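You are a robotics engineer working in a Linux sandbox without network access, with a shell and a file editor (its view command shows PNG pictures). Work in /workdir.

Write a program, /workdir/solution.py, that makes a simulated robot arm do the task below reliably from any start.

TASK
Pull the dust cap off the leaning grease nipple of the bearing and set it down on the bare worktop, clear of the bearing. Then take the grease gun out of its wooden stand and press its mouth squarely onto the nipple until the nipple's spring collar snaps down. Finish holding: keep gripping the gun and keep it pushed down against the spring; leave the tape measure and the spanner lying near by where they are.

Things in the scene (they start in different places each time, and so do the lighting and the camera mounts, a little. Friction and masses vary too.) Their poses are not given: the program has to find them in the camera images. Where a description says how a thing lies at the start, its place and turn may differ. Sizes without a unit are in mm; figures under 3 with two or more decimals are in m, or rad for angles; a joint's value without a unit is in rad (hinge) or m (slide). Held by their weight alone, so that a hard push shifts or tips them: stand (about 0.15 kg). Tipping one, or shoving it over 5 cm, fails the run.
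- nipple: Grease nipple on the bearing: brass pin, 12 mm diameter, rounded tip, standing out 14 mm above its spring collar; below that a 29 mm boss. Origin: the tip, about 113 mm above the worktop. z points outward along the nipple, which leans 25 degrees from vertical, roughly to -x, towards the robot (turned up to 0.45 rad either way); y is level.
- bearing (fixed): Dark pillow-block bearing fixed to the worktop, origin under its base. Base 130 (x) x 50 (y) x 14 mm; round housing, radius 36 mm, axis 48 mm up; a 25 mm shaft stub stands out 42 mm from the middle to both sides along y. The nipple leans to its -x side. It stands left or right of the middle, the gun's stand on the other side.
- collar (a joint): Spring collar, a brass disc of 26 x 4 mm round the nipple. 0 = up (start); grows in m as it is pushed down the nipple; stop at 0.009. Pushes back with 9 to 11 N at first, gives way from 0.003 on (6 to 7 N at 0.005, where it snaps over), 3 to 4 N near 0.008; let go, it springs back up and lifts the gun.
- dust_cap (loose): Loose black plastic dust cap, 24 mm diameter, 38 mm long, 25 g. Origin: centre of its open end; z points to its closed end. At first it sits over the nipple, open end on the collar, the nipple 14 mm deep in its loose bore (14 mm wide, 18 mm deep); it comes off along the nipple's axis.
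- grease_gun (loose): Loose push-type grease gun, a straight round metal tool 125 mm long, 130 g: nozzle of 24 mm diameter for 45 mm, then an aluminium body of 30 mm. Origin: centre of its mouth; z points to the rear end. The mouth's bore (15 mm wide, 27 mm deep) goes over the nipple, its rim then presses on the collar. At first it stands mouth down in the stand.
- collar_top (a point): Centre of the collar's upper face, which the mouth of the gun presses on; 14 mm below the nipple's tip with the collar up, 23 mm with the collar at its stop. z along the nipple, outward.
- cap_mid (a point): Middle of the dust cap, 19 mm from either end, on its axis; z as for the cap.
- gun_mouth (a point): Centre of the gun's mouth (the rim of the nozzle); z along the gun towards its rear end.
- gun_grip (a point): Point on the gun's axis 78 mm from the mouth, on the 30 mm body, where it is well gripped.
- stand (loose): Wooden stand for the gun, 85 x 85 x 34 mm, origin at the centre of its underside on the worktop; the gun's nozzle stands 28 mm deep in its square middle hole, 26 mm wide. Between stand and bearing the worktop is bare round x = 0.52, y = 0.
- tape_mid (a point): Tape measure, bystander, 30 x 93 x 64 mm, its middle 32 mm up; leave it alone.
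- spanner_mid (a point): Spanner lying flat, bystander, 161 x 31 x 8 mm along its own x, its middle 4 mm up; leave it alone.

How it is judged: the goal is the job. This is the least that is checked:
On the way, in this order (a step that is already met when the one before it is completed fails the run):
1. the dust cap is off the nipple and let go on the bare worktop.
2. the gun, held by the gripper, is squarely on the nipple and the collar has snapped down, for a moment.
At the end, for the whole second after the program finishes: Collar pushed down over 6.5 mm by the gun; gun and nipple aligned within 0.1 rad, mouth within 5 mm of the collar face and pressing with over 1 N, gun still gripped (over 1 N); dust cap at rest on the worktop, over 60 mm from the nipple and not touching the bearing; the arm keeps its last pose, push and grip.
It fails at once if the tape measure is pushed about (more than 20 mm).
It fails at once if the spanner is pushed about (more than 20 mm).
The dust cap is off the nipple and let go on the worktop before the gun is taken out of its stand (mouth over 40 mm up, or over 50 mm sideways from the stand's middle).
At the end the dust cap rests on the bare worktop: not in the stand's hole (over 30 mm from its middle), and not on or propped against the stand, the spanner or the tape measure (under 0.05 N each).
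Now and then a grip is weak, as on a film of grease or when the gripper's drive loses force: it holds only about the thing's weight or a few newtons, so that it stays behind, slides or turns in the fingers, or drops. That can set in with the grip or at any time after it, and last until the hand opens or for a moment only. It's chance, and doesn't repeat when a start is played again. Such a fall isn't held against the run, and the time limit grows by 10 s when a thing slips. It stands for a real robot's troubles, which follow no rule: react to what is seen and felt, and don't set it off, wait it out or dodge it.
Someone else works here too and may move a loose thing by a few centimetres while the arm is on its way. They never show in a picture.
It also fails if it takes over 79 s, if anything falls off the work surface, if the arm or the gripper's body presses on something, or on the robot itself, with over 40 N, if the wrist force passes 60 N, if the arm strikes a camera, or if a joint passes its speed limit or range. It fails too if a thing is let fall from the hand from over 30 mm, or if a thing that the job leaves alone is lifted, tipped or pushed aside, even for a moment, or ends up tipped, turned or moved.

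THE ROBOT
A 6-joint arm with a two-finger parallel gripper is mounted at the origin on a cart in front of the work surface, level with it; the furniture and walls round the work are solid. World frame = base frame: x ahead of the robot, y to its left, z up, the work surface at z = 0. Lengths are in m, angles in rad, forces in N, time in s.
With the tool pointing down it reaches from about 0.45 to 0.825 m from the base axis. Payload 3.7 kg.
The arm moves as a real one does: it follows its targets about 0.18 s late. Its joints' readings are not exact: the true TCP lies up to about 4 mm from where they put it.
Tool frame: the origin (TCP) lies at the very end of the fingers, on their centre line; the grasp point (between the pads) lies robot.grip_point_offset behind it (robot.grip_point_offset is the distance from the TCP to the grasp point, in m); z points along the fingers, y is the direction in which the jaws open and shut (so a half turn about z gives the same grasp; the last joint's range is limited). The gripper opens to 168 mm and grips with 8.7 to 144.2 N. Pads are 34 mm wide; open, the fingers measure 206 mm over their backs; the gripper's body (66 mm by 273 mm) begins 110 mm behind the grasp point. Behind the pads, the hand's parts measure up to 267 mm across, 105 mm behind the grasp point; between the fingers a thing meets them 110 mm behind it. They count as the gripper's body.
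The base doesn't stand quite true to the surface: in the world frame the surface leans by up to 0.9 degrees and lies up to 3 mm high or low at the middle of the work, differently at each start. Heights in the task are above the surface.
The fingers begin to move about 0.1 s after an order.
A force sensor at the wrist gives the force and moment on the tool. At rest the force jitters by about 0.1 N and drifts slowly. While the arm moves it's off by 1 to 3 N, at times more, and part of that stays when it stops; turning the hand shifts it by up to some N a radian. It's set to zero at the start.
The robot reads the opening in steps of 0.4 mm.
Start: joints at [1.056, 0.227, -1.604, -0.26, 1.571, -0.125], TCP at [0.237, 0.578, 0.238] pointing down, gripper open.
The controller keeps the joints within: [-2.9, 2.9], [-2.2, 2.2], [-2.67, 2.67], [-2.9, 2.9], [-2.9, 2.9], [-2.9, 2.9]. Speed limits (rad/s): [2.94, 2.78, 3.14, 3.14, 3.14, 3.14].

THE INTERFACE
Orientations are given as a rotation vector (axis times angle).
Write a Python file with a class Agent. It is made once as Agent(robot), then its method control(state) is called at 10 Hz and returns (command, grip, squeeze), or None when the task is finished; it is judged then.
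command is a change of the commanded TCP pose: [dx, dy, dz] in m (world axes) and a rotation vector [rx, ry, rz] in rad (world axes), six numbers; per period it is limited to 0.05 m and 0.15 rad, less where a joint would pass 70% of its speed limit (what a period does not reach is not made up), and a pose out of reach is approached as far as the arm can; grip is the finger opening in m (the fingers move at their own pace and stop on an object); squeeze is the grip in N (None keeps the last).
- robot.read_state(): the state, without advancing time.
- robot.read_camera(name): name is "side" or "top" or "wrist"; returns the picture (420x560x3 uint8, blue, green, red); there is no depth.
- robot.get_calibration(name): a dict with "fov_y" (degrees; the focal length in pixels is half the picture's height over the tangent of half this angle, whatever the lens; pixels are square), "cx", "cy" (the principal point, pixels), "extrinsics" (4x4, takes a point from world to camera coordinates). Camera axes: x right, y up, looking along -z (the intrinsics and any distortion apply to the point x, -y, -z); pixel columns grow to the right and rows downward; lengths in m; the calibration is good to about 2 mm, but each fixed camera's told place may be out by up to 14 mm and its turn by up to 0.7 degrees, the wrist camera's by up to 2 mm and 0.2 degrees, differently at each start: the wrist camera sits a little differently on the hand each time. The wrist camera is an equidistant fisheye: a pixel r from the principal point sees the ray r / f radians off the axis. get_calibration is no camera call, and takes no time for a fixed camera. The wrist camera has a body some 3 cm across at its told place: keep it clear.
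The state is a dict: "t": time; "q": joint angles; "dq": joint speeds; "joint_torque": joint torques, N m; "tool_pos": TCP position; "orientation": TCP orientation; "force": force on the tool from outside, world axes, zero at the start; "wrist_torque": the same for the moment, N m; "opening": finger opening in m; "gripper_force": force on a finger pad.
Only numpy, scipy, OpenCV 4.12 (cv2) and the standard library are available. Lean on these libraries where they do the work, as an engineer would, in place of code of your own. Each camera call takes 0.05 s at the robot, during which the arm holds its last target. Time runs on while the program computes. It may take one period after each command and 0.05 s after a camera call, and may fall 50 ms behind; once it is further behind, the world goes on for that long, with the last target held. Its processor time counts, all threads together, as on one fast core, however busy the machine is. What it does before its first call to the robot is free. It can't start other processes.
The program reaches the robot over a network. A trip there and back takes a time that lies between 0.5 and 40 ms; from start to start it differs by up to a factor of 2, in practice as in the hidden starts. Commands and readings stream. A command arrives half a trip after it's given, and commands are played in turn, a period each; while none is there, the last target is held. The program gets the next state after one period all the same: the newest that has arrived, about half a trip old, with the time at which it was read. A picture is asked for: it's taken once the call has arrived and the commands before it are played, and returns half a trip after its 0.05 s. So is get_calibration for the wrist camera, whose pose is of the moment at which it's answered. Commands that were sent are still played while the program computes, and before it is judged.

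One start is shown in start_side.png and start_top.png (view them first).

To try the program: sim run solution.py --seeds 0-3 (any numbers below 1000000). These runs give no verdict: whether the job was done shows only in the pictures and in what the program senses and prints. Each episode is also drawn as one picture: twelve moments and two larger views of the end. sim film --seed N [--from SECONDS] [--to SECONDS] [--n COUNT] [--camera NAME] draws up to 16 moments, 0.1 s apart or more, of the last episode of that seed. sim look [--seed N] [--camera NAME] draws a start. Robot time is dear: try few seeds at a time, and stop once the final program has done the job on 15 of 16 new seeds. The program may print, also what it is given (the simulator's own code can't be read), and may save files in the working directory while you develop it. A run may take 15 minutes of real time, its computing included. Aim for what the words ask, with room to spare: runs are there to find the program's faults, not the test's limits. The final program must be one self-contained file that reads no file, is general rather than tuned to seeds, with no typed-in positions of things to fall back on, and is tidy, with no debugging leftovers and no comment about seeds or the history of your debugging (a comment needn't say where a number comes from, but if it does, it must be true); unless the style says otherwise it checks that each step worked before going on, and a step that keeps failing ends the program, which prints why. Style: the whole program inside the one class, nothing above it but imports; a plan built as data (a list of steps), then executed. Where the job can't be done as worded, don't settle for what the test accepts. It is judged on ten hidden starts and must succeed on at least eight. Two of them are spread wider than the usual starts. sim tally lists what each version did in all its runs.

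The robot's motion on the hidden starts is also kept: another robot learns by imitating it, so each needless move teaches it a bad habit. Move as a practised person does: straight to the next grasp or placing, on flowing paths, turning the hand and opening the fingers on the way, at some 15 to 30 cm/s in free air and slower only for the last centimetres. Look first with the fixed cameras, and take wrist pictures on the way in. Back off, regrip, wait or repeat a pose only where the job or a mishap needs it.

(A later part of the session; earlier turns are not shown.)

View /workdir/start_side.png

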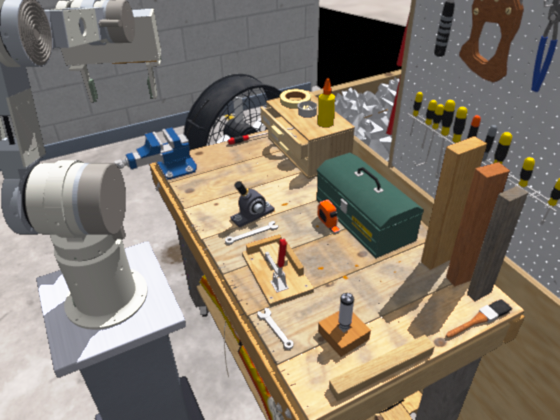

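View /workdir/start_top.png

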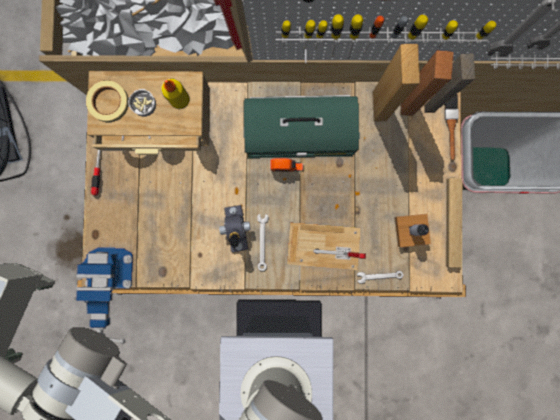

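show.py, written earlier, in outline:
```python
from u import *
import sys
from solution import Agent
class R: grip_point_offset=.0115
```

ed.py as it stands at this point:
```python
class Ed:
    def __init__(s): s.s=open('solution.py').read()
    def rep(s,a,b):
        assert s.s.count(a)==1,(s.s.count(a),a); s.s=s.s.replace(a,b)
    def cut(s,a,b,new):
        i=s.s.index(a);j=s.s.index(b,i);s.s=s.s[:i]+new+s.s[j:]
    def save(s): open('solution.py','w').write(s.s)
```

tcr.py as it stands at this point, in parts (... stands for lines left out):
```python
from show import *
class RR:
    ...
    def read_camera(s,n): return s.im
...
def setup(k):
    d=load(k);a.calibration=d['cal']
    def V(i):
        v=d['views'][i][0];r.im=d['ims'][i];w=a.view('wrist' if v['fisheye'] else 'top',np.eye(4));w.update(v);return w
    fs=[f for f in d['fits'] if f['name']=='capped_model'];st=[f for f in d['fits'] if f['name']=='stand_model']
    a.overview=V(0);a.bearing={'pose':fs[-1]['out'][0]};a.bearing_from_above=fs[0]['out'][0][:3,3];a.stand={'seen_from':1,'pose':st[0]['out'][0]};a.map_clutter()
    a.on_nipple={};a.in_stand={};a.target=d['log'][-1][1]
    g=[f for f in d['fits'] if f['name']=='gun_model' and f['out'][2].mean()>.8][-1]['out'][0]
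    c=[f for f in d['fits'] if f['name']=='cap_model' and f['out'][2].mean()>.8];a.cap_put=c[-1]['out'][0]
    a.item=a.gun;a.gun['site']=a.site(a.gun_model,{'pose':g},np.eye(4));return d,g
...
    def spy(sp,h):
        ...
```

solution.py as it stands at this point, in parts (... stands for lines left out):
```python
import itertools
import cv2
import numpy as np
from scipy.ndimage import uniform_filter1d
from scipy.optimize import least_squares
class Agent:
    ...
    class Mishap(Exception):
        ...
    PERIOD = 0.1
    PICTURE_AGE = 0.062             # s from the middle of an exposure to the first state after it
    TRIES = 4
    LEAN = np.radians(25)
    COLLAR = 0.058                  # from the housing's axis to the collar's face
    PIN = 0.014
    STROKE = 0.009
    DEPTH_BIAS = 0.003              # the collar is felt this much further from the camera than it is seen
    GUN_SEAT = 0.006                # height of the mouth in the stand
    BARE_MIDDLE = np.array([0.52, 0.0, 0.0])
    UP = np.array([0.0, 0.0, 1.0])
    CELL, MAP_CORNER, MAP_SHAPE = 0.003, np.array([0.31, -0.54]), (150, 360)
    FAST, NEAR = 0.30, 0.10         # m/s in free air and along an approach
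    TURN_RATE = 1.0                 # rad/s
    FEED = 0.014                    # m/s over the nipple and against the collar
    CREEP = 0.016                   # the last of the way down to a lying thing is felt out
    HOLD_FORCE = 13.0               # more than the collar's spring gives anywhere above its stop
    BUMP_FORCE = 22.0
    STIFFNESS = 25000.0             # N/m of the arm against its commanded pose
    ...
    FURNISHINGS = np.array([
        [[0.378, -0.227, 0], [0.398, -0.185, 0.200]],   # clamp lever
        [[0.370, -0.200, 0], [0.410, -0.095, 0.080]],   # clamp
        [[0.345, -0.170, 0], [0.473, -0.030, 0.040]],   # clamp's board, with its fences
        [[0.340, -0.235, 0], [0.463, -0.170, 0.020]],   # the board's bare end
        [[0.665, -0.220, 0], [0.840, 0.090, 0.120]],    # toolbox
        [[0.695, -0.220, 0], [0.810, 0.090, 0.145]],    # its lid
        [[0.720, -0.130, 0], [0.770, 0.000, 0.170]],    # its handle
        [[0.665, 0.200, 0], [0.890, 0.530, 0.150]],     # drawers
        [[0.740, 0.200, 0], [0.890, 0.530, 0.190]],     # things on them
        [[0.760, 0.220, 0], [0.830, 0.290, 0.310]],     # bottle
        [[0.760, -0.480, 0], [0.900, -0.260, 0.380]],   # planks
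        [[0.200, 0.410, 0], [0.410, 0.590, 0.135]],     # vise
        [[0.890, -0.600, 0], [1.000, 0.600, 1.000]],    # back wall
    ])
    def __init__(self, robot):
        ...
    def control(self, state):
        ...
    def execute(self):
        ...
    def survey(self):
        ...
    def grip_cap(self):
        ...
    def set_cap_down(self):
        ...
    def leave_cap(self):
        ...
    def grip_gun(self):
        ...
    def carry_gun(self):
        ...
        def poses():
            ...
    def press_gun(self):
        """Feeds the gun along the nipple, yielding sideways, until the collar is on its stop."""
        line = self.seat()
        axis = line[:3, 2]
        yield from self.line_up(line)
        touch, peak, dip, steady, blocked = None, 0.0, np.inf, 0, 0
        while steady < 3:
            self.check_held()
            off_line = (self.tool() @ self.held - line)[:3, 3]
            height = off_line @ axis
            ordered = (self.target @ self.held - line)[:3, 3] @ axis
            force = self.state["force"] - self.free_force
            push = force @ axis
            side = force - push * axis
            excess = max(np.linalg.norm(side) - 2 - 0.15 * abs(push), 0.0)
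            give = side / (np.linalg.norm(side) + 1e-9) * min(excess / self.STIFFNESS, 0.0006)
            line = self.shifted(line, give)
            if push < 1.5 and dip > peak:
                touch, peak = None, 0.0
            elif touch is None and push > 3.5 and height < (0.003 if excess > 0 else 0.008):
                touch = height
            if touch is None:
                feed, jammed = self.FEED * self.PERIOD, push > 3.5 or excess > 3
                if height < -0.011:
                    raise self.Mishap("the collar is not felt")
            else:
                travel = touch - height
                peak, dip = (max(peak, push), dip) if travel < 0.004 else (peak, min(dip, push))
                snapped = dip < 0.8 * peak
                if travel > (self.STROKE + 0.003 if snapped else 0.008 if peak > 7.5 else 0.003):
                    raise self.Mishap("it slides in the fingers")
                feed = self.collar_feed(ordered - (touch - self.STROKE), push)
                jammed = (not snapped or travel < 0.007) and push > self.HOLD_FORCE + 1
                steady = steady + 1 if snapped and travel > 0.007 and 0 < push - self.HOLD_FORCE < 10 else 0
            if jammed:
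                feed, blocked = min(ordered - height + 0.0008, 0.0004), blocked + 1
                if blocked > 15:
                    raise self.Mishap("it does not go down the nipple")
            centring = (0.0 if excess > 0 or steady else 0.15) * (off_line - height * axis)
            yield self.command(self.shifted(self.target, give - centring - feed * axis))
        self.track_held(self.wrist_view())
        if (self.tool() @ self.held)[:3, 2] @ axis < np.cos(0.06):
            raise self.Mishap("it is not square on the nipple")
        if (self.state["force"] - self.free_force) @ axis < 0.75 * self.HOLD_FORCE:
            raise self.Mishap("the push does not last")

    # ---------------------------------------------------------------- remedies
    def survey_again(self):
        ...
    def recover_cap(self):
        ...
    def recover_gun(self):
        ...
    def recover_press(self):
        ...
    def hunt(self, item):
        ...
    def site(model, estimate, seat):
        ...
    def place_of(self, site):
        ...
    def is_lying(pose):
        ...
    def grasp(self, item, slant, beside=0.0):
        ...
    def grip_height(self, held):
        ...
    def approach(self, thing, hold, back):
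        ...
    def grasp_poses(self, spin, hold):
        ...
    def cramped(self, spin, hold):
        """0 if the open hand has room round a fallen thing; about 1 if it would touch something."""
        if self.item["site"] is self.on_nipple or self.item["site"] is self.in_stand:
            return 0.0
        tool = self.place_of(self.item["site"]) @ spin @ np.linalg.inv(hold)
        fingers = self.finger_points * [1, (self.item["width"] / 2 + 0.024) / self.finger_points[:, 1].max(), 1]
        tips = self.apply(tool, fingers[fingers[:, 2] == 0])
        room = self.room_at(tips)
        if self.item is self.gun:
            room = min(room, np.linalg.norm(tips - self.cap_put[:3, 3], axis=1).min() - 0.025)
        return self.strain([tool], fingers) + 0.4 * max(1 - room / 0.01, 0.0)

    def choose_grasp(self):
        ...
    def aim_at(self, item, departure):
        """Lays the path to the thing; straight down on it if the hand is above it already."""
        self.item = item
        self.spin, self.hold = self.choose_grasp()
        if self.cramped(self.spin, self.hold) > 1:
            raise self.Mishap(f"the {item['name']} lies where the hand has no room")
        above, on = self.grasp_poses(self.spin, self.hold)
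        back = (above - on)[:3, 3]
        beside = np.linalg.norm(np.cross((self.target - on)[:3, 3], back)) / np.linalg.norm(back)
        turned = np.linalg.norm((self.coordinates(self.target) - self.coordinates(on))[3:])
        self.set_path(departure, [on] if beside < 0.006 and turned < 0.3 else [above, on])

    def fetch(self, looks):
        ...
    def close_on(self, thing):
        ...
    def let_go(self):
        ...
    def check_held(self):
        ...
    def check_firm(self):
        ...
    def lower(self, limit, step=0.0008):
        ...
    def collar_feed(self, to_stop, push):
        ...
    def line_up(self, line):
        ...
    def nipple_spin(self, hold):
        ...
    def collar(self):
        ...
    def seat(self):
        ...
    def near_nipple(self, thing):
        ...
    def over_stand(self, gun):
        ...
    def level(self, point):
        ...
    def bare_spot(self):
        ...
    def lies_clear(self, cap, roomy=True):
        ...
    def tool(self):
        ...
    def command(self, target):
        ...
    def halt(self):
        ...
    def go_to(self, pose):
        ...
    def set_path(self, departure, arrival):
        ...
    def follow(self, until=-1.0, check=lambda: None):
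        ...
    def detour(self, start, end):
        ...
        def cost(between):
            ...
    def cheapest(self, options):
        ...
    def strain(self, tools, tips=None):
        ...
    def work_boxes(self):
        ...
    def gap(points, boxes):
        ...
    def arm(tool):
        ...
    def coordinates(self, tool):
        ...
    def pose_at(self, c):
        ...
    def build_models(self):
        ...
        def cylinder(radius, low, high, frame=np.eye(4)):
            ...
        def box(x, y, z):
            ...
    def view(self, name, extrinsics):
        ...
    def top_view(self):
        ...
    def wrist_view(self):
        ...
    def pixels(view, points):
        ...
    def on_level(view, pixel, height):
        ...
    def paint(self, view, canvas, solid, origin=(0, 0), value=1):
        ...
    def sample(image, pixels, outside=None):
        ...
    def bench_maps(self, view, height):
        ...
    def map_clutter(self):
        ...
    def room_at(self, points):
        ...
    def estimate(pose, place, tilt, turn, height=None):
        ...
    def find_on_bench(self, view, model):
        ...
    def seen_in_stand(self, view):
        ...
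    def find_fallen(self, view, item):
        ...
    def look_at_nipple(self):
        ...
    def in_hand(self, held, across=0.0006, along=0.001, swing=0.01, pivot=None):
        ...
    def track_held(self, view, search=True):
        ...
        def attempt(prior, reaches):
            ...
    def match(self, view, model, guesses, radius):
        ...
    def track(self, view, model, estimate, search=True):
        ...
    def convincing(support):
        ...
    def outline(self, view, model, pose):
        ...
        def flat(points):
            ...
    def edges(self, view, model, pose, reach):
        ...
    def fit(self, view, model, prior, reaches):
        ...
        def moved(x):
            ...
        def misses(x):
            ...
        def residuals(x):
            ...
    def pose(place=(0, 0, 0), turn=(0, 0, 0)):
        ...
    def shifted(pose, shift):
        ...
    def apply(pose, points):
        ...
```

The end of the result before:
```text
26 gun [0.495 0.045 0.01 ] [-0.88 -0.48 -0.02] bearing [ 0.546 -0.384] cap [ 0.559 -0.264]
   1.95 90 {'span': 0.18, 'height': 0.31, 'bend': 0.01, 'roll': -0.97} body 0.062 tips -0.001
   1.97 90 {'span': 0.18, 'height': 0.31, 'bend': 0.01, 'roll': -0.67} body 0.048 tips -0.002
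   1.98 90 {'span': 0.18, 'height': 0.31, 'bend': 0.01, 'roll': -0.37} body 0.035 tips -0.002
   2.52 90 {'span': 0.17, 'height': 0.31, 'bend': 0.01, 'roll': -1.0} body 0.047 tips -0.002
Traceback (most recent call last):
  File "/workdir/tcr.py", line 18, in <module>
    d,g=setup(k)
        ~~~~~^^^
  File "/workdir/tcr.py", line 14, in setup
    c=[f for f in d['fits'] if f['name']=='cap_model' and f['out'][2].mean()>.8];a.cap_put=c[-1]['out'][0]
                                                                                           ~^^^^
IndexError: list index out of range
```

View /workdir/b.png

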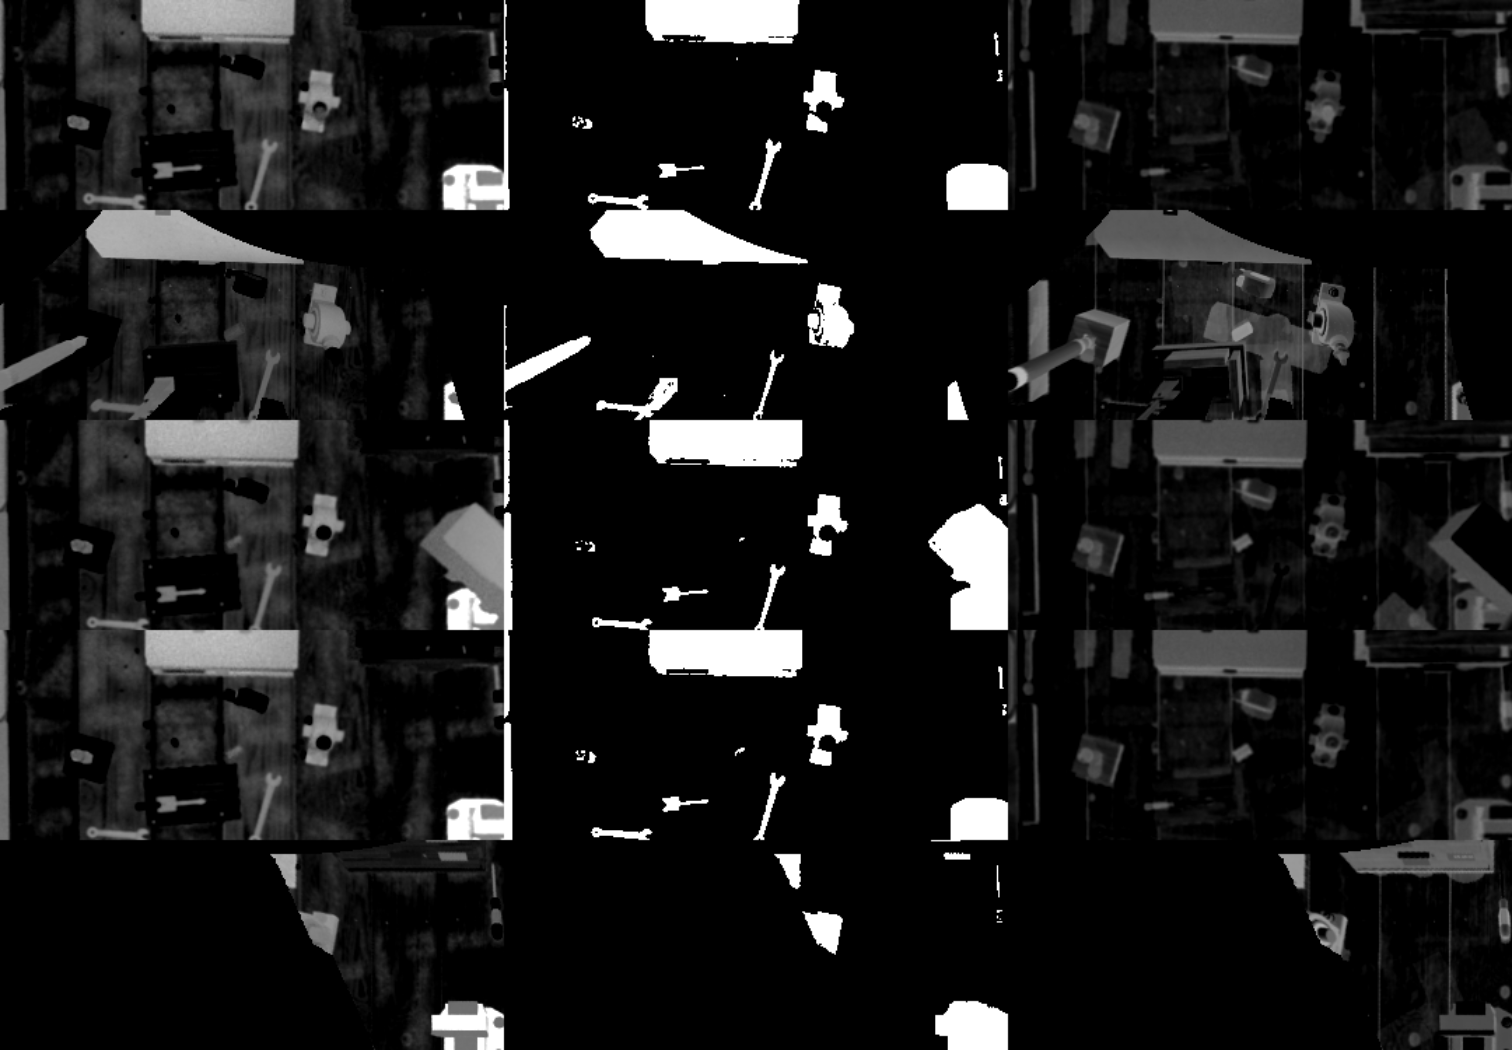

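```bash
cd /workdir && sed -i "s/f\['name'\]=='cap_model' and f\['out'\]\[2\].mean()>.8/f['name']=='cap_model' and f['out'][2].mean()>.75/" tcr.py && python3 tcr.py 28; python3 - <<'E'
from show import *
for k in (27,28,25,26,24,21,20,15):
  d=load(k);print(k,[(f['view'],round(float(f['out'][2][0]),2)) for f in d['fits'] if f['name']=='cap_model' and f['out'][2][0]>.65][:10])
E
```

View /workdir/b.png

```text
28 gun [0.419 0.199 0.017] [-0.95 -0.31  0.01] bearing [0.534 0.147] cap [0.556 0.013]
   1.65 50 {'span': 0.17, 'height': 0.14, 'bend': 0.42, 'roll': -0.57} body 0.062 tips 0.09
   1.93 50 {'span': 0.17, 'height': 0.14, 'bend': 0.44, 'roll': -0.61} body 0.061 tips 0.109
   1.97 90 {'span': 0.15, 'height': 0.32, 'bend': -0.0, 'roll': -0.05} body 0.077 tips 0.1
   1.97 90 {'span': 0.15, 'height': 0.32, 'bend': -0.0, 'roll': 0.25} body 0.098 tips 0.111
27 [(7, 0.68), (8, 0.67), (9, 0.67)]
28 [(4, 0.8), (4, 0.8), (4, 0.78), (4, 0.67)]
25 [(4, 0.79), (4, 0.74), (4, 0.72), (4, 1.0), (4, 0.97)]
26 [(4, 1.0), (4, 1.0), (4, 1.0)]
24 [(4, 1.0), (4, 0.98), (4, 1.0)]
21 [(5, 1.0), (5, 0.96), (5, 0.86)]
20 [(4, 1.0), (4, 0.86), (4, 1.0)]
15 [(5, 1.0)]
```

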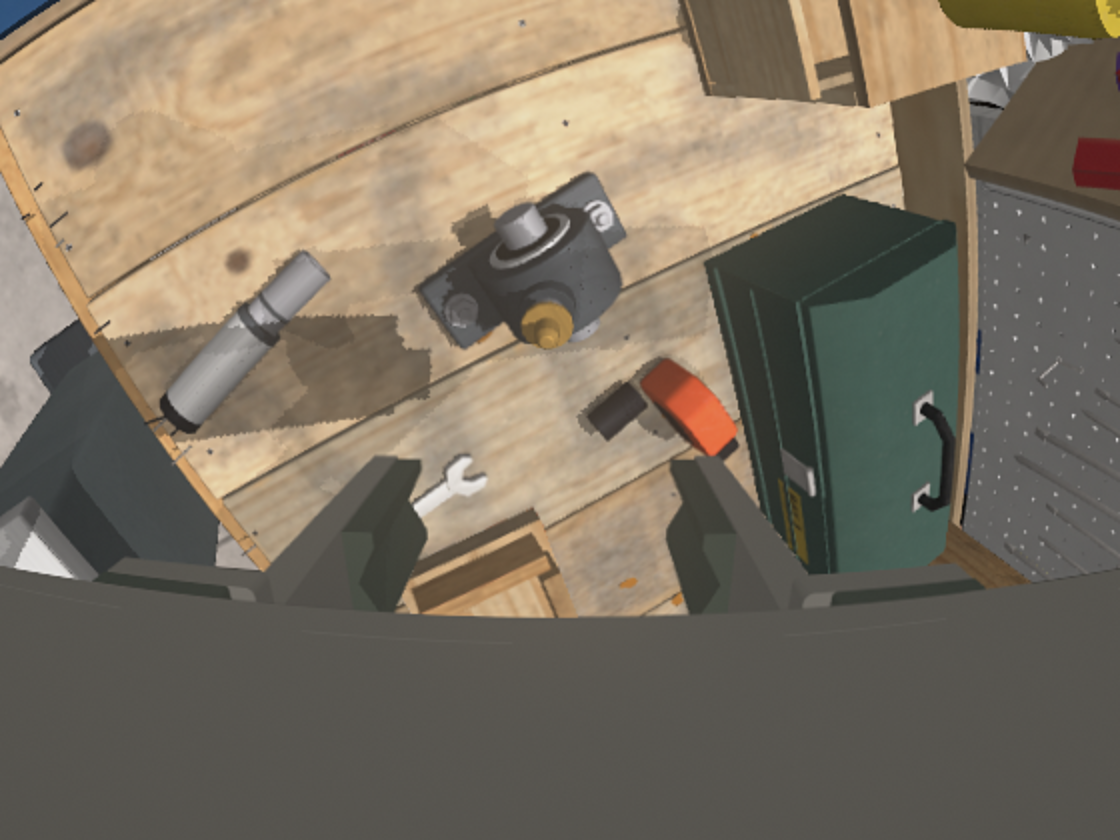

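```bash
cd /workdir && cat > e1.py <<'E'
from ed import *
e=Ed()
e.rep("""            raise self.Mishap("the push does not last")
""","""            raise self.Mishap("the push does not last")
        print(f"the collar snapped over and is held {1000 * travel:.0f} mm down with {push:.0f} N")
""")
e.rep("the {item['name']} lies where the hand has no room","the {item['name']} lies out of reach or where the hand has no room")
e.rep('''"""0 if the open hand has room round a fallen thing; about 1 if it would touch something."""''','''"""0 if the open hand has room round a fallen thing; about 1 at a touch or at the end of its reach."""''')
e.save()
E
python3 e1.py; awk 'length>120{print FNR": "length}' solution.py; sim run solution.py --seeds 100-103
```

```text
seed 100: ran (20.31 s)
  peaks (forces smoothed over 0.04 s; joint_speed as a share of its limit): {'wrist_N': 22.53, 'joint_speed': 0.39}
  printed:
    the collar snapped over and is held 9 mm down with 16 N
    done: the cap is on the worktop and the gun holds the collar down
seed 101: ran (24.25 s, 0.09 s of it while the program computed)
  peaks (forces smoothed over 0.04 s; joint_speed as a share of its limit): {'wrist_N': 27.61, 'joint_speed': 0.29}
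  printed:
    18.7 s, press the gun: it slides in the fingers
    the collar snapped over and is held 9 mm down with 18 N
    done: the cap is on the worktop and the gun holds the collar down
seed 102: ran (19.8 s)
  peaks (forces smoothed over 0.04 s; joint_speed as a share of its limit): {'wrist_N': 27.8, 'joint_speed': 0.44}
  printed:
    the collar snapped over and is held 9 mm down with 16 N
    done: the cap is on the worktop and the gun holds the collar down
seed 103: ran (21.71 s, 0.05 s of it while the program computed)
  peaks (forces smoothed over 0.04 s; joint_speed as a share of its limit): {'wrist_N': 18.31, 'joint_speed': 0.27}
  printed:
    the collar snapped over and is held 9 mm down with 17 N
    done: the cap is on the worktop and the gun holds the collar down
seed 100 drawn, picture: /workdir/pics/film_37_100.png
seed 101 drawn, picture: /workdir/pics/film_37_101.png
seed 102 drawn, picture: /workdir/pics/film_37_102.png
seed 103 drawn, picture: /workdir/pics/film_37_103.png
4 run
```

View /workdir/pics/film_37_101.png

```bash
cd /workdir && cat > ends.py <<'E'
import cv2,sys,glob,numpy as np
o=[]
for s in sys.argv[1:]:
    f=sorted(glob.glob(f'pics/film_*_{s}.png'),key=lambda n:int(n.split('_')[1]))[-1];im=cv2.imread(f)
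    w=im[675:975,100:500];t=cv2.resize(im[755:1005,680:1120],(528,300));sd=cv2.resize(im[470:650,940:1200],(433,300))
    r=np.hstack([w,t,sd]);cv2.putText(r,s,(5,290),0,.8,(0,255,255),2);o.append(r)
cv2.imwrite('b.png',np.vstack(o))
E
python3 ends.py 100 101 102 103
```

View /workdir/b.png

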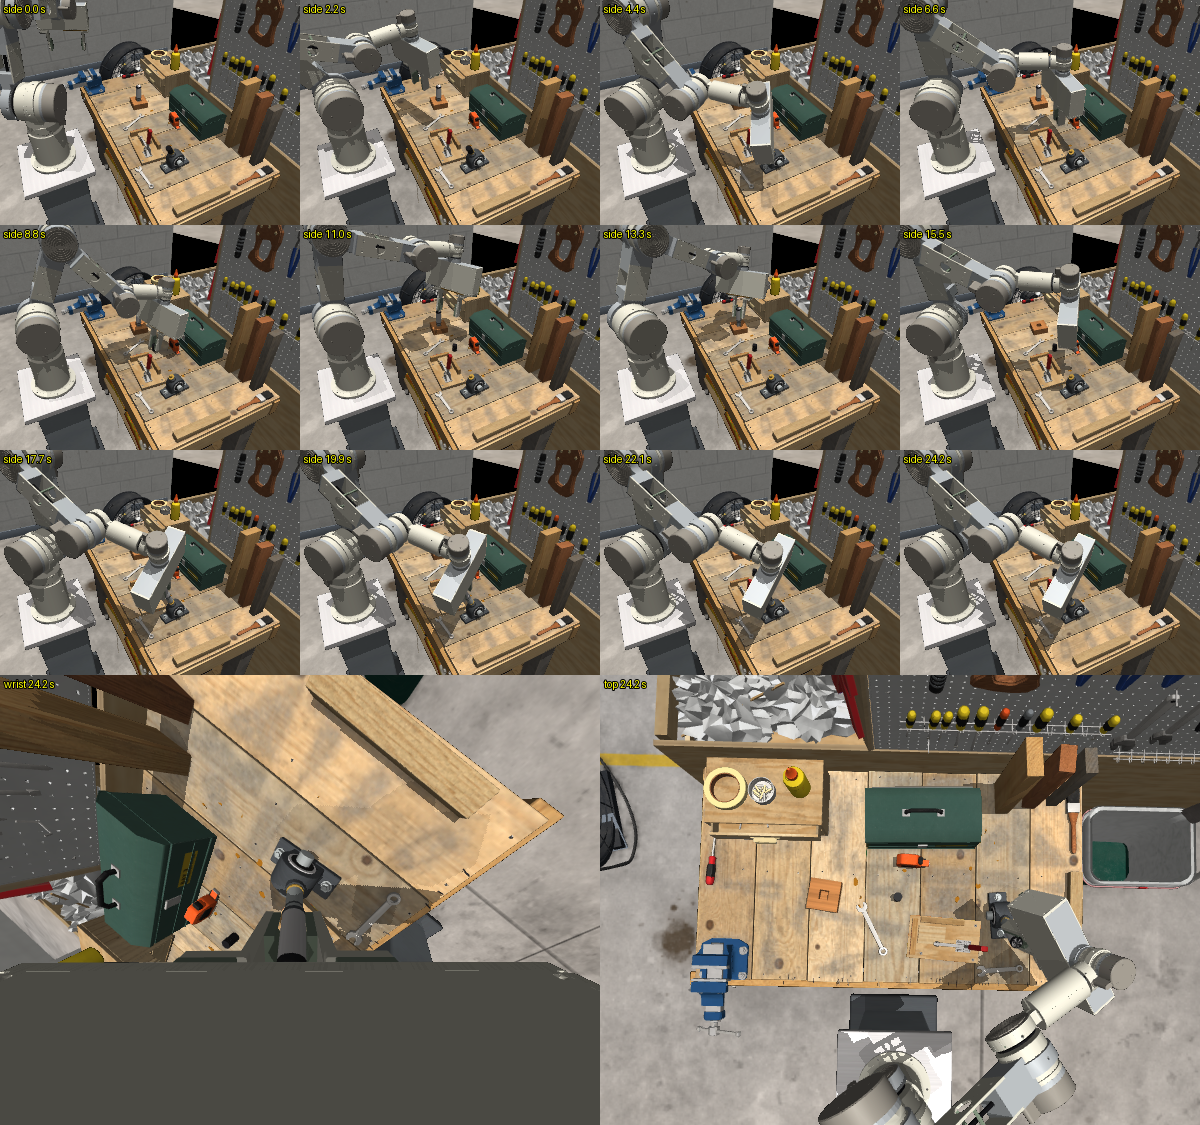

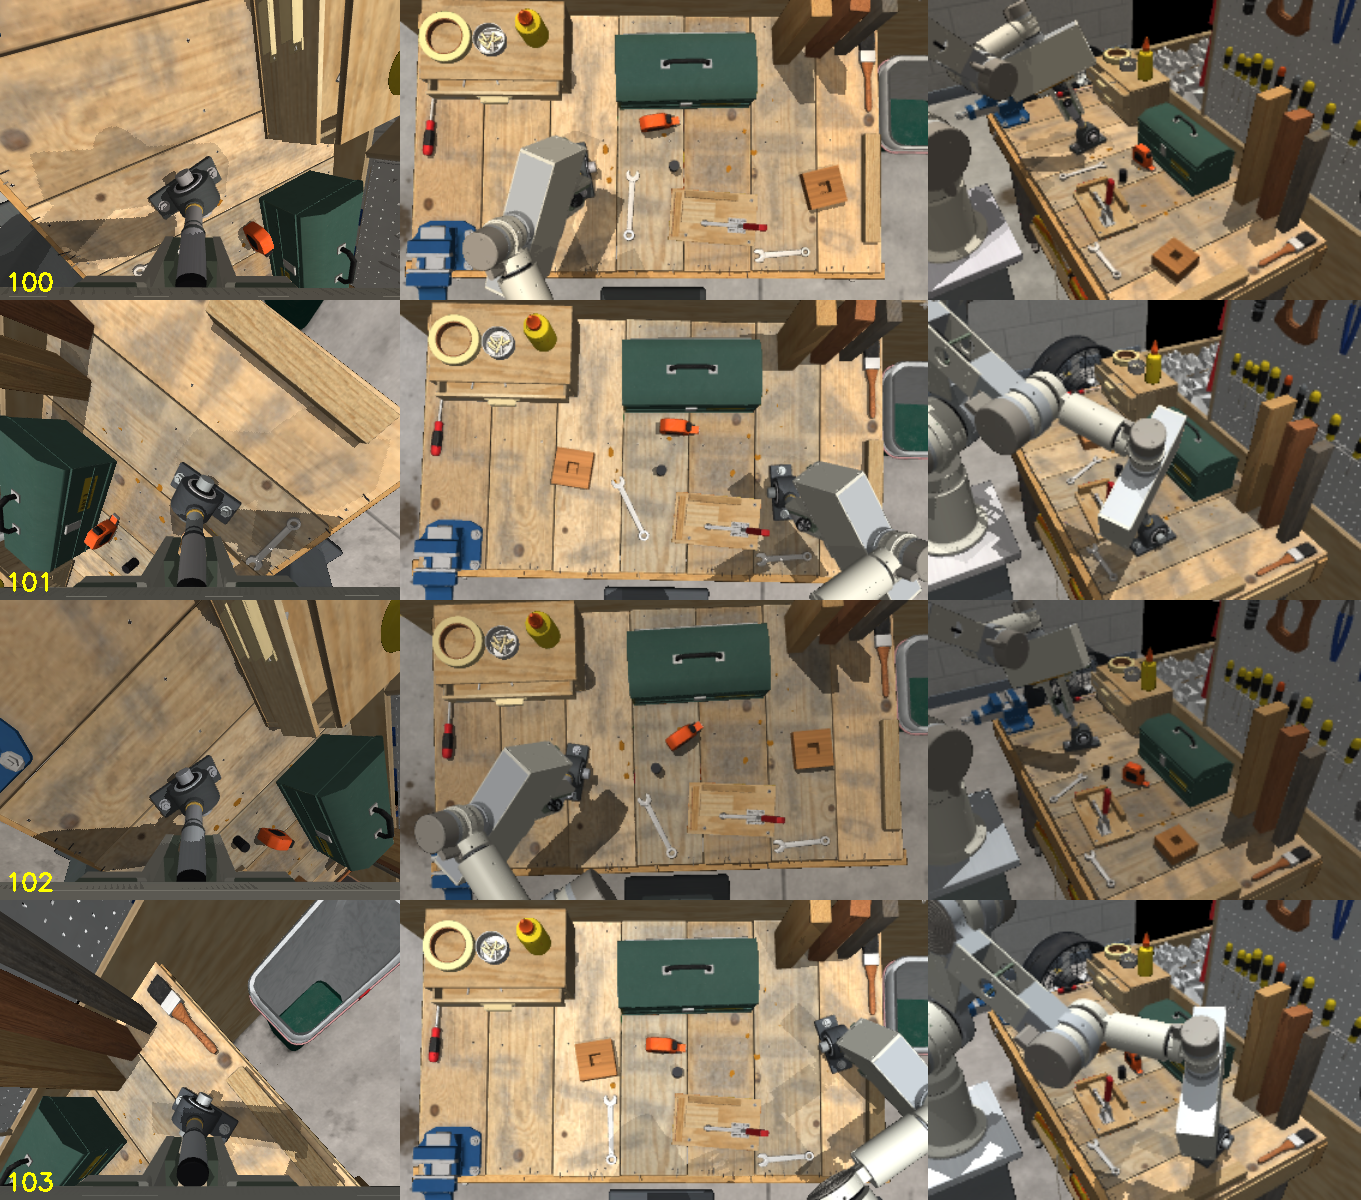

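```bash
cd /workdir && sim film --seed 101 --from 16.6 --to 24.1 --n 16 --camera wrist; python3 - <<'E'
import cv2,glob,os,numpy as np
f=max(glob.glob('/workdir/pics/part*'),key=os.path.getmtime);im=cv2.imread(f);print(f,im.shape)
t=[cv2.resize(im[r*225+75:r*225+150,c*300+115:c*300+180],None,fx=3,fy=3,interpolation=cv2.INTER_CUBIC) for r in range(4) for c in range(4)]
cv2.imwrite('/workdir/b.png',(255*(np.vstack([np.hstack(t[:8]),np.hstack(t[8:])])/255)**.7).astype('uint8'))
E
```

View /workdir/b.png

```text
picture: /workdir/pics/part_3_101.png
/workdir/pics/part_3_101.png (900, 1200, 3)
```

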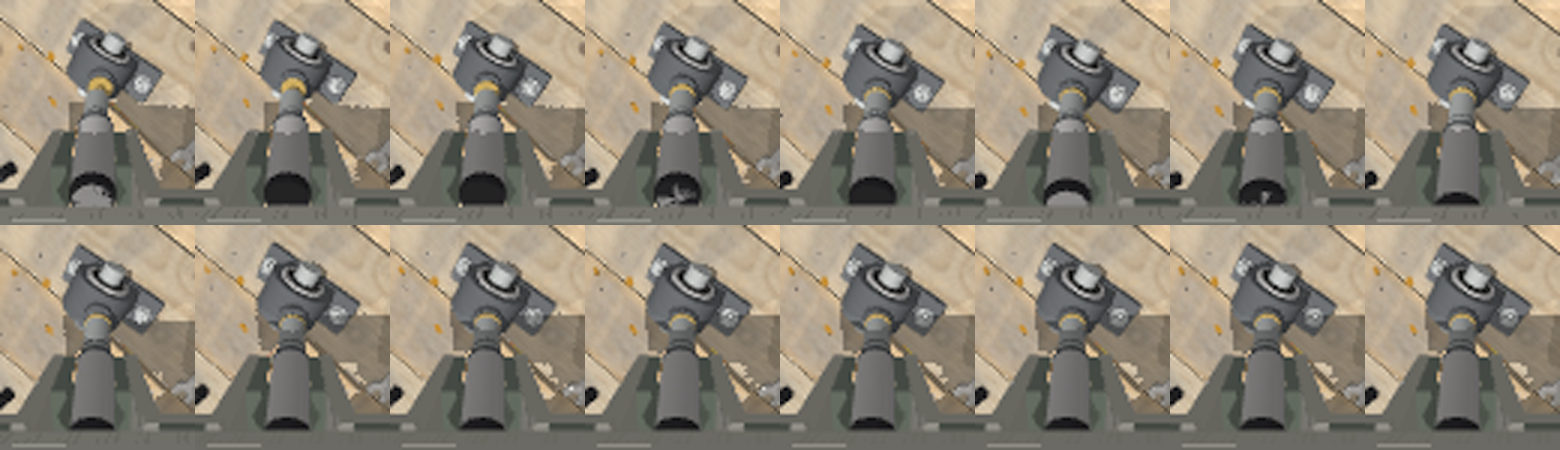

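```bash
cd /workdir && sim run solution.py --seeds 104-109 | grep -v drawn; python3 ends.py 104 105 106 107 108 109
```

View /workdir/b.png

```text
seed 104: ran (18.82 s)
  peaks (forces smoothed over 0.04 s; joint_speed as a share of its limit): {'wrist_N': 17.62, 'joint_speed': 0.27}
  printed:
    the collar snapped over and is held 9 mm down with 19 N
    done: the cap is on the worktop and the gun holds the collar down
seed 105: ran (20.06 s)
  peaks (forces smoothed over 0.04 s; joint_speed as a share of its limit): {'wrist_N': 26.02, 'joint_speed': 0.33}
  printed:
    the collar snapped over and is held 9 mm down with 17 N
    done: the cap is on the worktop and the gun holds the collar down
seed 106: ran (22.18 s, 0.1 s of it while the program computed)
  peaks (forces smoothed over 0.04 s; joint_speed as a share of its limit): {'wrist_N': 24.5, 'joint_speed': 0.29}
  printed:
    the collar snapped over and is held 9 mm down with 17 N
    done: the cap is on the worktop and the gun holds the collar down
seed 107: ran (21.12 s)
  peaks (forces smoothed over 0.04 s; joint_speed as a share of its limit): {'wrist_N': 27.85, 'joint_speed': 0.37}
  printed:
    the collar snapped over and is held 9 mm down with 13 N
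    done: the cap is on the worktop and the gun holds the collar down
seed 108: ran (19.8 s)
  peaks (forces smoothed over 0.04 s; joint_speed as a share of its limit): {'wrist_N': 25.59, 'joint_speed': 0.36}
  printed:
    the collar snapped over and is held 9 mm down with 15 N
    done: the cap is on the worktop and the gun holds the collar down
seed 109: ran (21.57 s)
  peaks (forces smoothed over 0.04 s; joint_speed as a share of its limit): {'wrist_N': 19.57, 'joint_speed': 0.25}
  printed:
    the collar snapped over and is held 9 mm down with 18 N
    done: the cap is on the worktop and the gun holds the collar down
6 run
```

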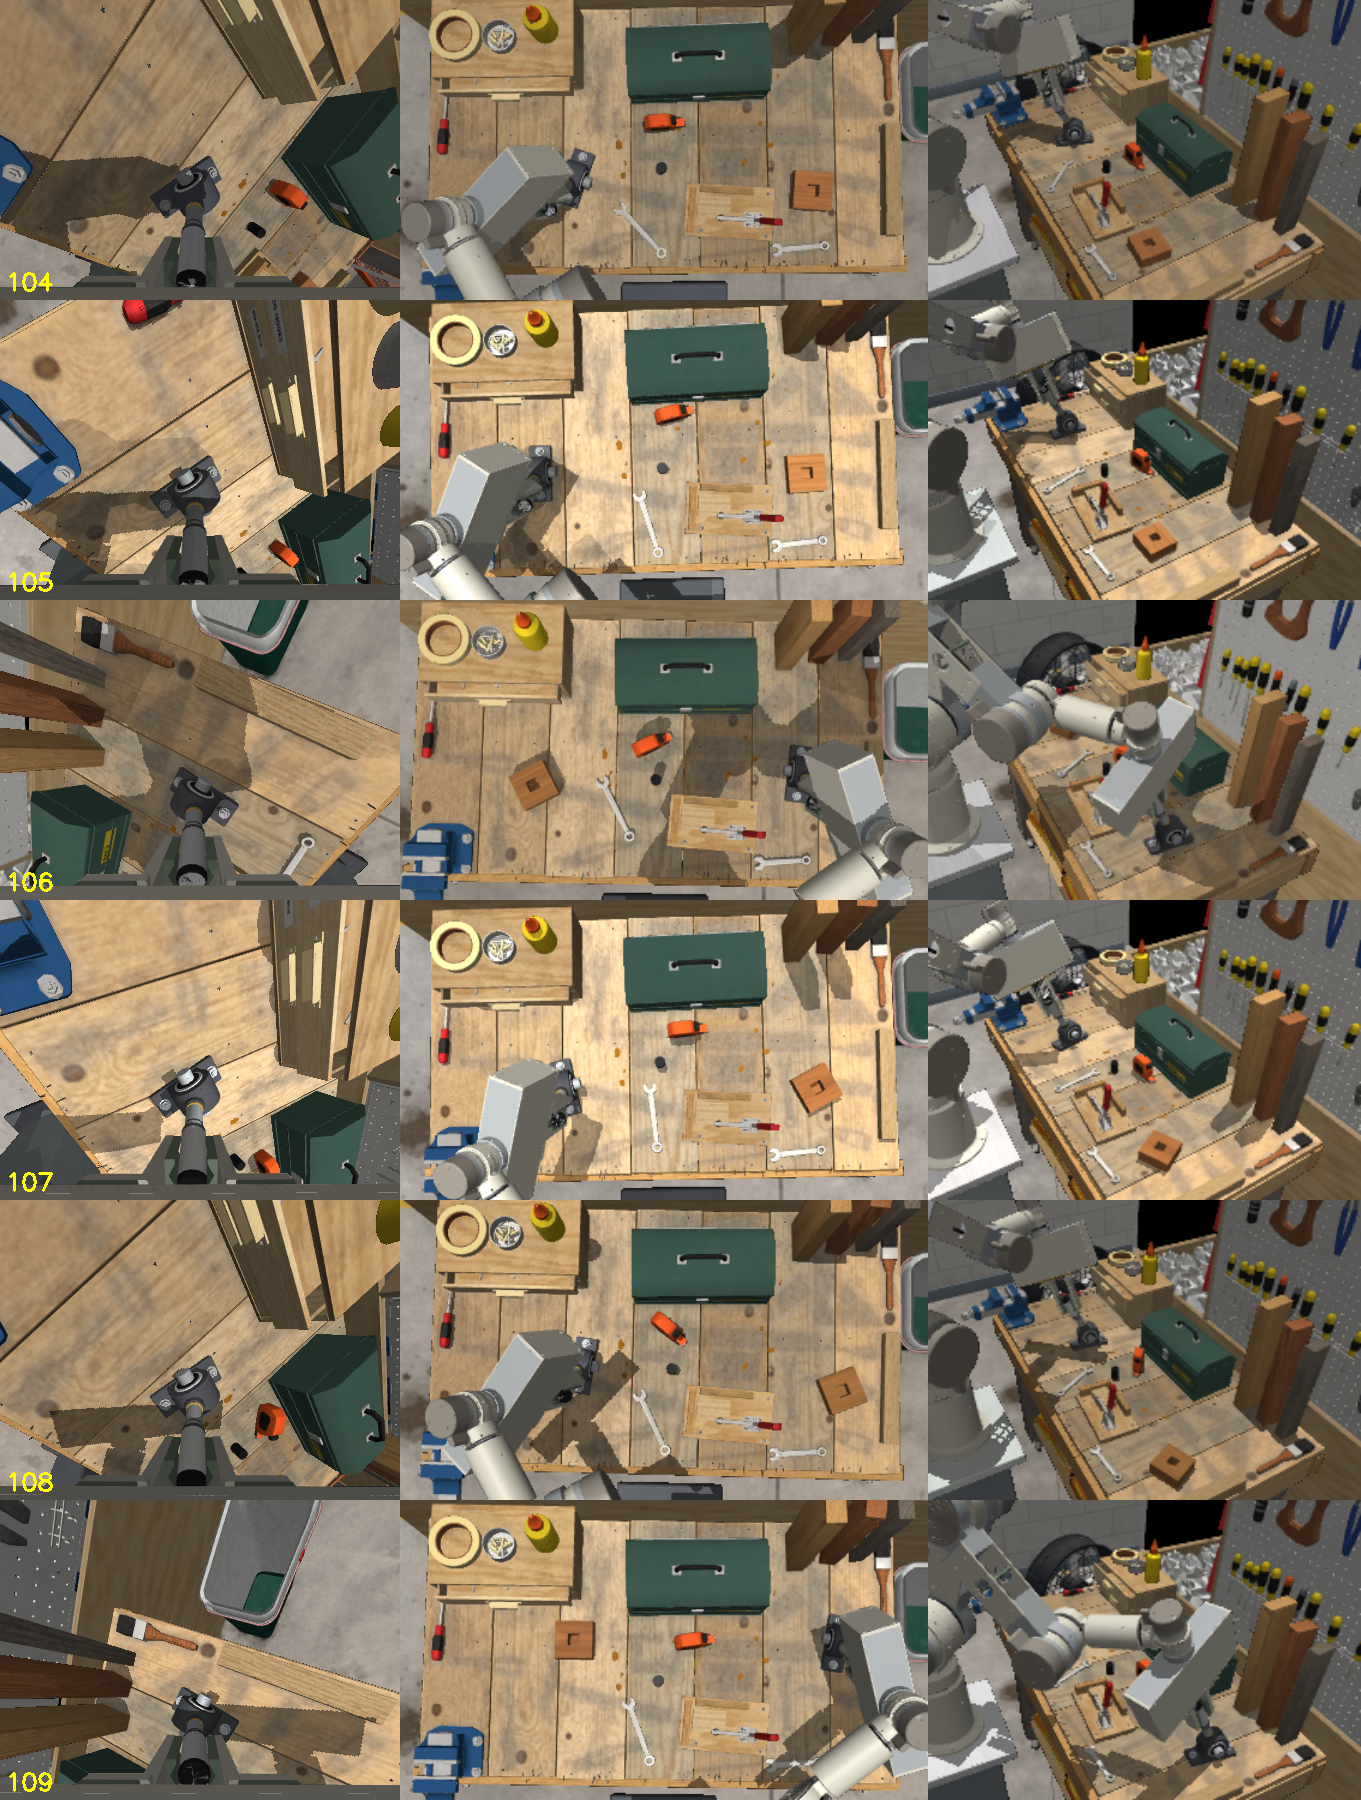

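```bash
cd /workdir && sim run solution.py --seeds 110-115 | grep -v drawn; python3 ends.py 110 111 112 113 114 115; sim tally | tail -9
```

View /workdir/b.png

```text
seed 110: ran (19.49 s)
  peaks (forces smoothed over 0.04 s; joint_speed as a share of its limit): {'wrist_N': 26.36, 'joint_speed': 0.34}
  printed:
    the collar snapped over and is held 9 mm down with 17 N
    done: the cap is on the worktop and the gun holds the collar down
seed 111: ran (23.28 s)
  peaks (forces smoothed over 0.04 s; joint_speed as a share of its limit): {'wrist_N': 15.8, 'joint_speed': 0.28}
  printed:
    12.4 s, carry the gun: the grip has gone weak
    14.0 s, carry the gun: the grip has gone weak
    the collar snapped over and is held 8 mm down with 17 N
    done: the cap is on the worktop and the gun holds the collar down
seed 112: ran (30.99 s)
  peaks (forces smoothed over 0.04 s; joint_speed as a share of its limit): {'wrist_N': 22.3, 'joint_speed': 0.3}
  printed:
    17.4 s, press the gun: it slides in the fingers
    20.1 s, press the gun: it is not square on the nipple
    21.0 s, carry the gun: the hand met something
    25.7 s, press the gun: it does not go down the nipple
    29.6 s, press the gun: it does not go down the nipple
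    giving up: 'press the gun' failed 4 times
seed 113: ran (20.41 s)
  peaks (forces smoothed over 0.04 s; joint_speed as a share of its limit): {'wrist_N': 20.57, 'joint_speed': 0.27}
  printed:
    the collar snapped over and is held 9 mm down with 21 N
    done: the cap is on the worktop and the gun holds the collar down
seed 114: ran (21.67 s, 0.09 s of it while the program computed)
  peaks (forces smoothed over 0.04 s; joint_speed as a share of its limit): {'wrist_N': 26.4, 'joint_speed': 0.34}
  printed:
    the collar snapped over and is held 8 mm down with 17 N
    done: the cap is on the worktop and the gun holds the collar down
seed 115: ran (20.31 s)
  peaks (forces smoothed over 0.04 s; joint_speed as a share of its limit): {'wrist_N': 18.88, 'joint_speed': 0.29}
  printed:
    the collar snapped over and is held 9 mm down with 20 N
    done: the cap is on the worktop and the gun holds the collar down
6 run
version 10, dev_c.py: 3 runs, on seeds 9-11; peak wrist force 20 N, highest fall 0 mm, largest shift of a thing to be left alone 1 mm
version 11, dev.py: 6 runs, on seeds 27-32; peak wrist force 30 N, highest fall 0 mm, largest shift of a thing to be left alone 2 mm
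version 12, dev_a.py: 2 runs, on seeds 12-13; peak wrist force 65 N, highest fall 113 mm, largest shift of a thing to be left alone 23 mm
version 13, dev_b.py: 2 runs, on seeds 16-17; peak wrist force 63 N, highest fall 121 mm, largest shift of a thing to be left alone 6 mm
version 14, dev_a.py: 2 runs, on seeds 12; peak wrist force 13 N, highest fall 127 mm, largest shift of a thing to be left alone 1 mm
version 15, dev_b.py: 1 runs, on seeds 17; peak wrist force 14 N, highest fall 149 mm, largest shift of a thing to be left alone 1 mm
version 16, dev_a.py: 2 runs, on seeds 40-41; peak wrist force 11 N, highest fall 572 mm, largest shift of a thing to be left alone 16 mm
version 17, dev_b.py: 2 runs, on seeds 42; peak wrist force 10 N, highest fall 108 mm, largest shift of a thing to be left alone 24 mm
version 18, solution.py as it stands: 16 runs, on seeds 100-115; peak wrist force 28 N, highest fall 0 mm, largest shift of a thing to be left alone 1 mm
```

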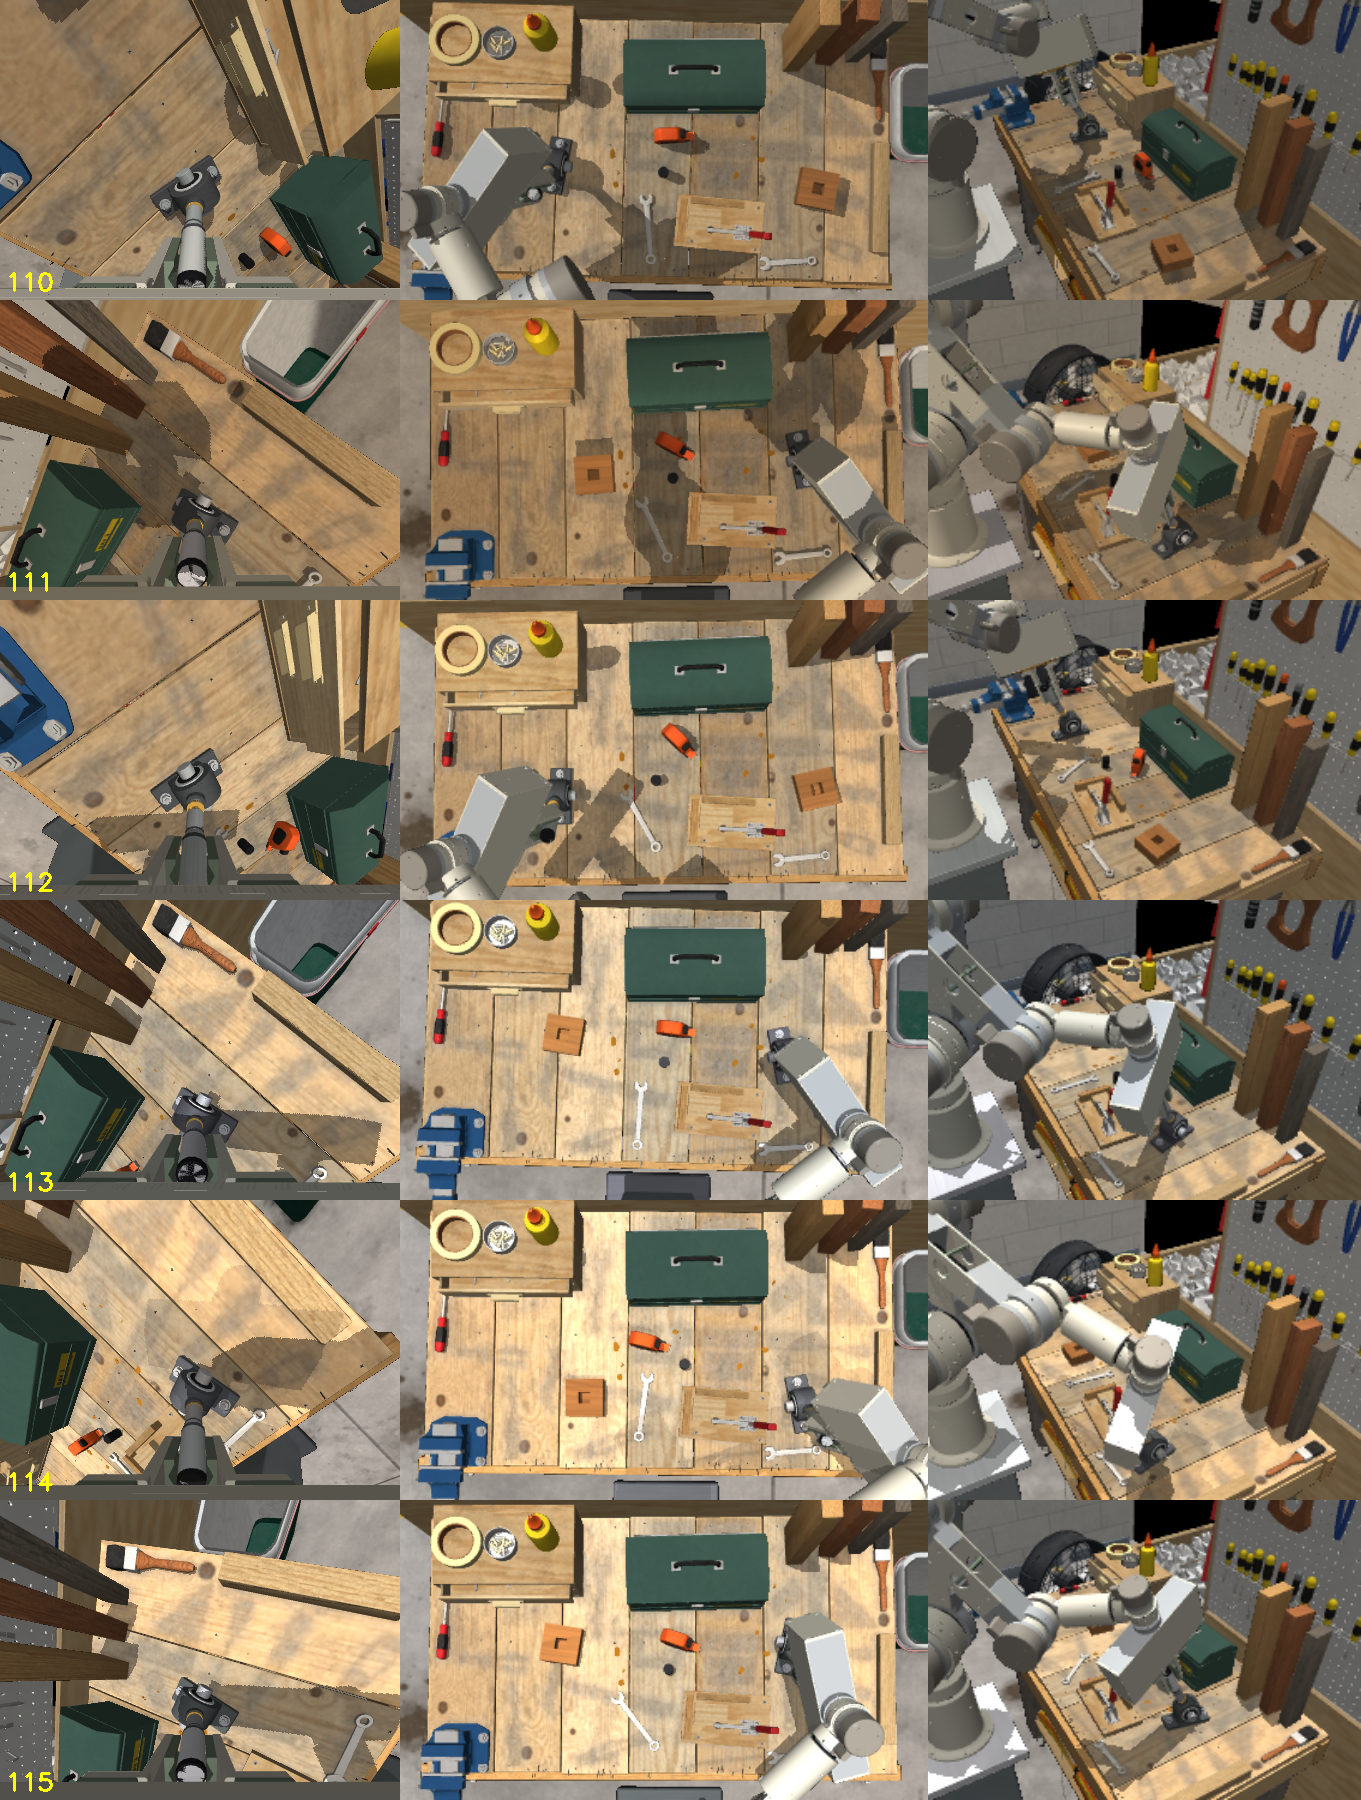

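```bash
cd /workdir && sim film --seed 112 --from 16.2 --to 25.2 --n 16 --camera wrist; python3 - <<'E'
import cv2,glob,os,numpy as np
f=max(glob.glob('/workdir/pics/part*'),key=os.path.getmtime);im=cv2.imread(f)
t=[cv2.resize(im[r*225+70:r*225+150,c*300+115:c*300+180],None,fx=3,fy=3,interpolation=cv2.INTER_CUBIC) for r in range(4) for c in range(4)]
for i,x in enumerate(t): cv2.putText(x,f'{16.2+.6*i:.1f}',(3,15),0,.5,(0,0,255),2)
cv2.imwrite('/workdir/b.png',(255*(np.vstack([np.hstack(t[:8]),np.hstack(t[8:])])/255)**.7).astype('uint8'))
E
grep -n -i "seed\|debug\|open(" solution.py; head -10 solution.py; wc -l solution.py
```

View /workdir/b.png

```text
picture: /workdir/pics/part_4_112.png
import itertools

import cv2
import numpy as np
from scipy.ndimage import uniform_filter1d
from scipy.optimize import least_squares


class Agent:
    """Takes the dust cap off a grease nipple, then presses a grease gun onto the nipple.
1101 solution.py
```

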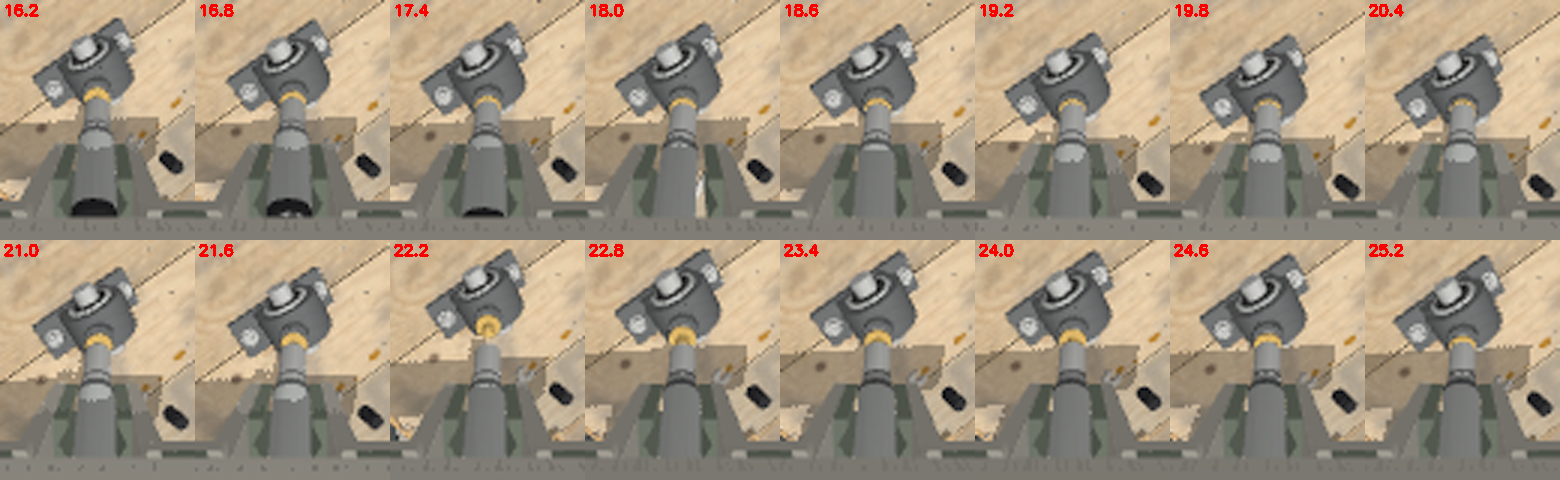

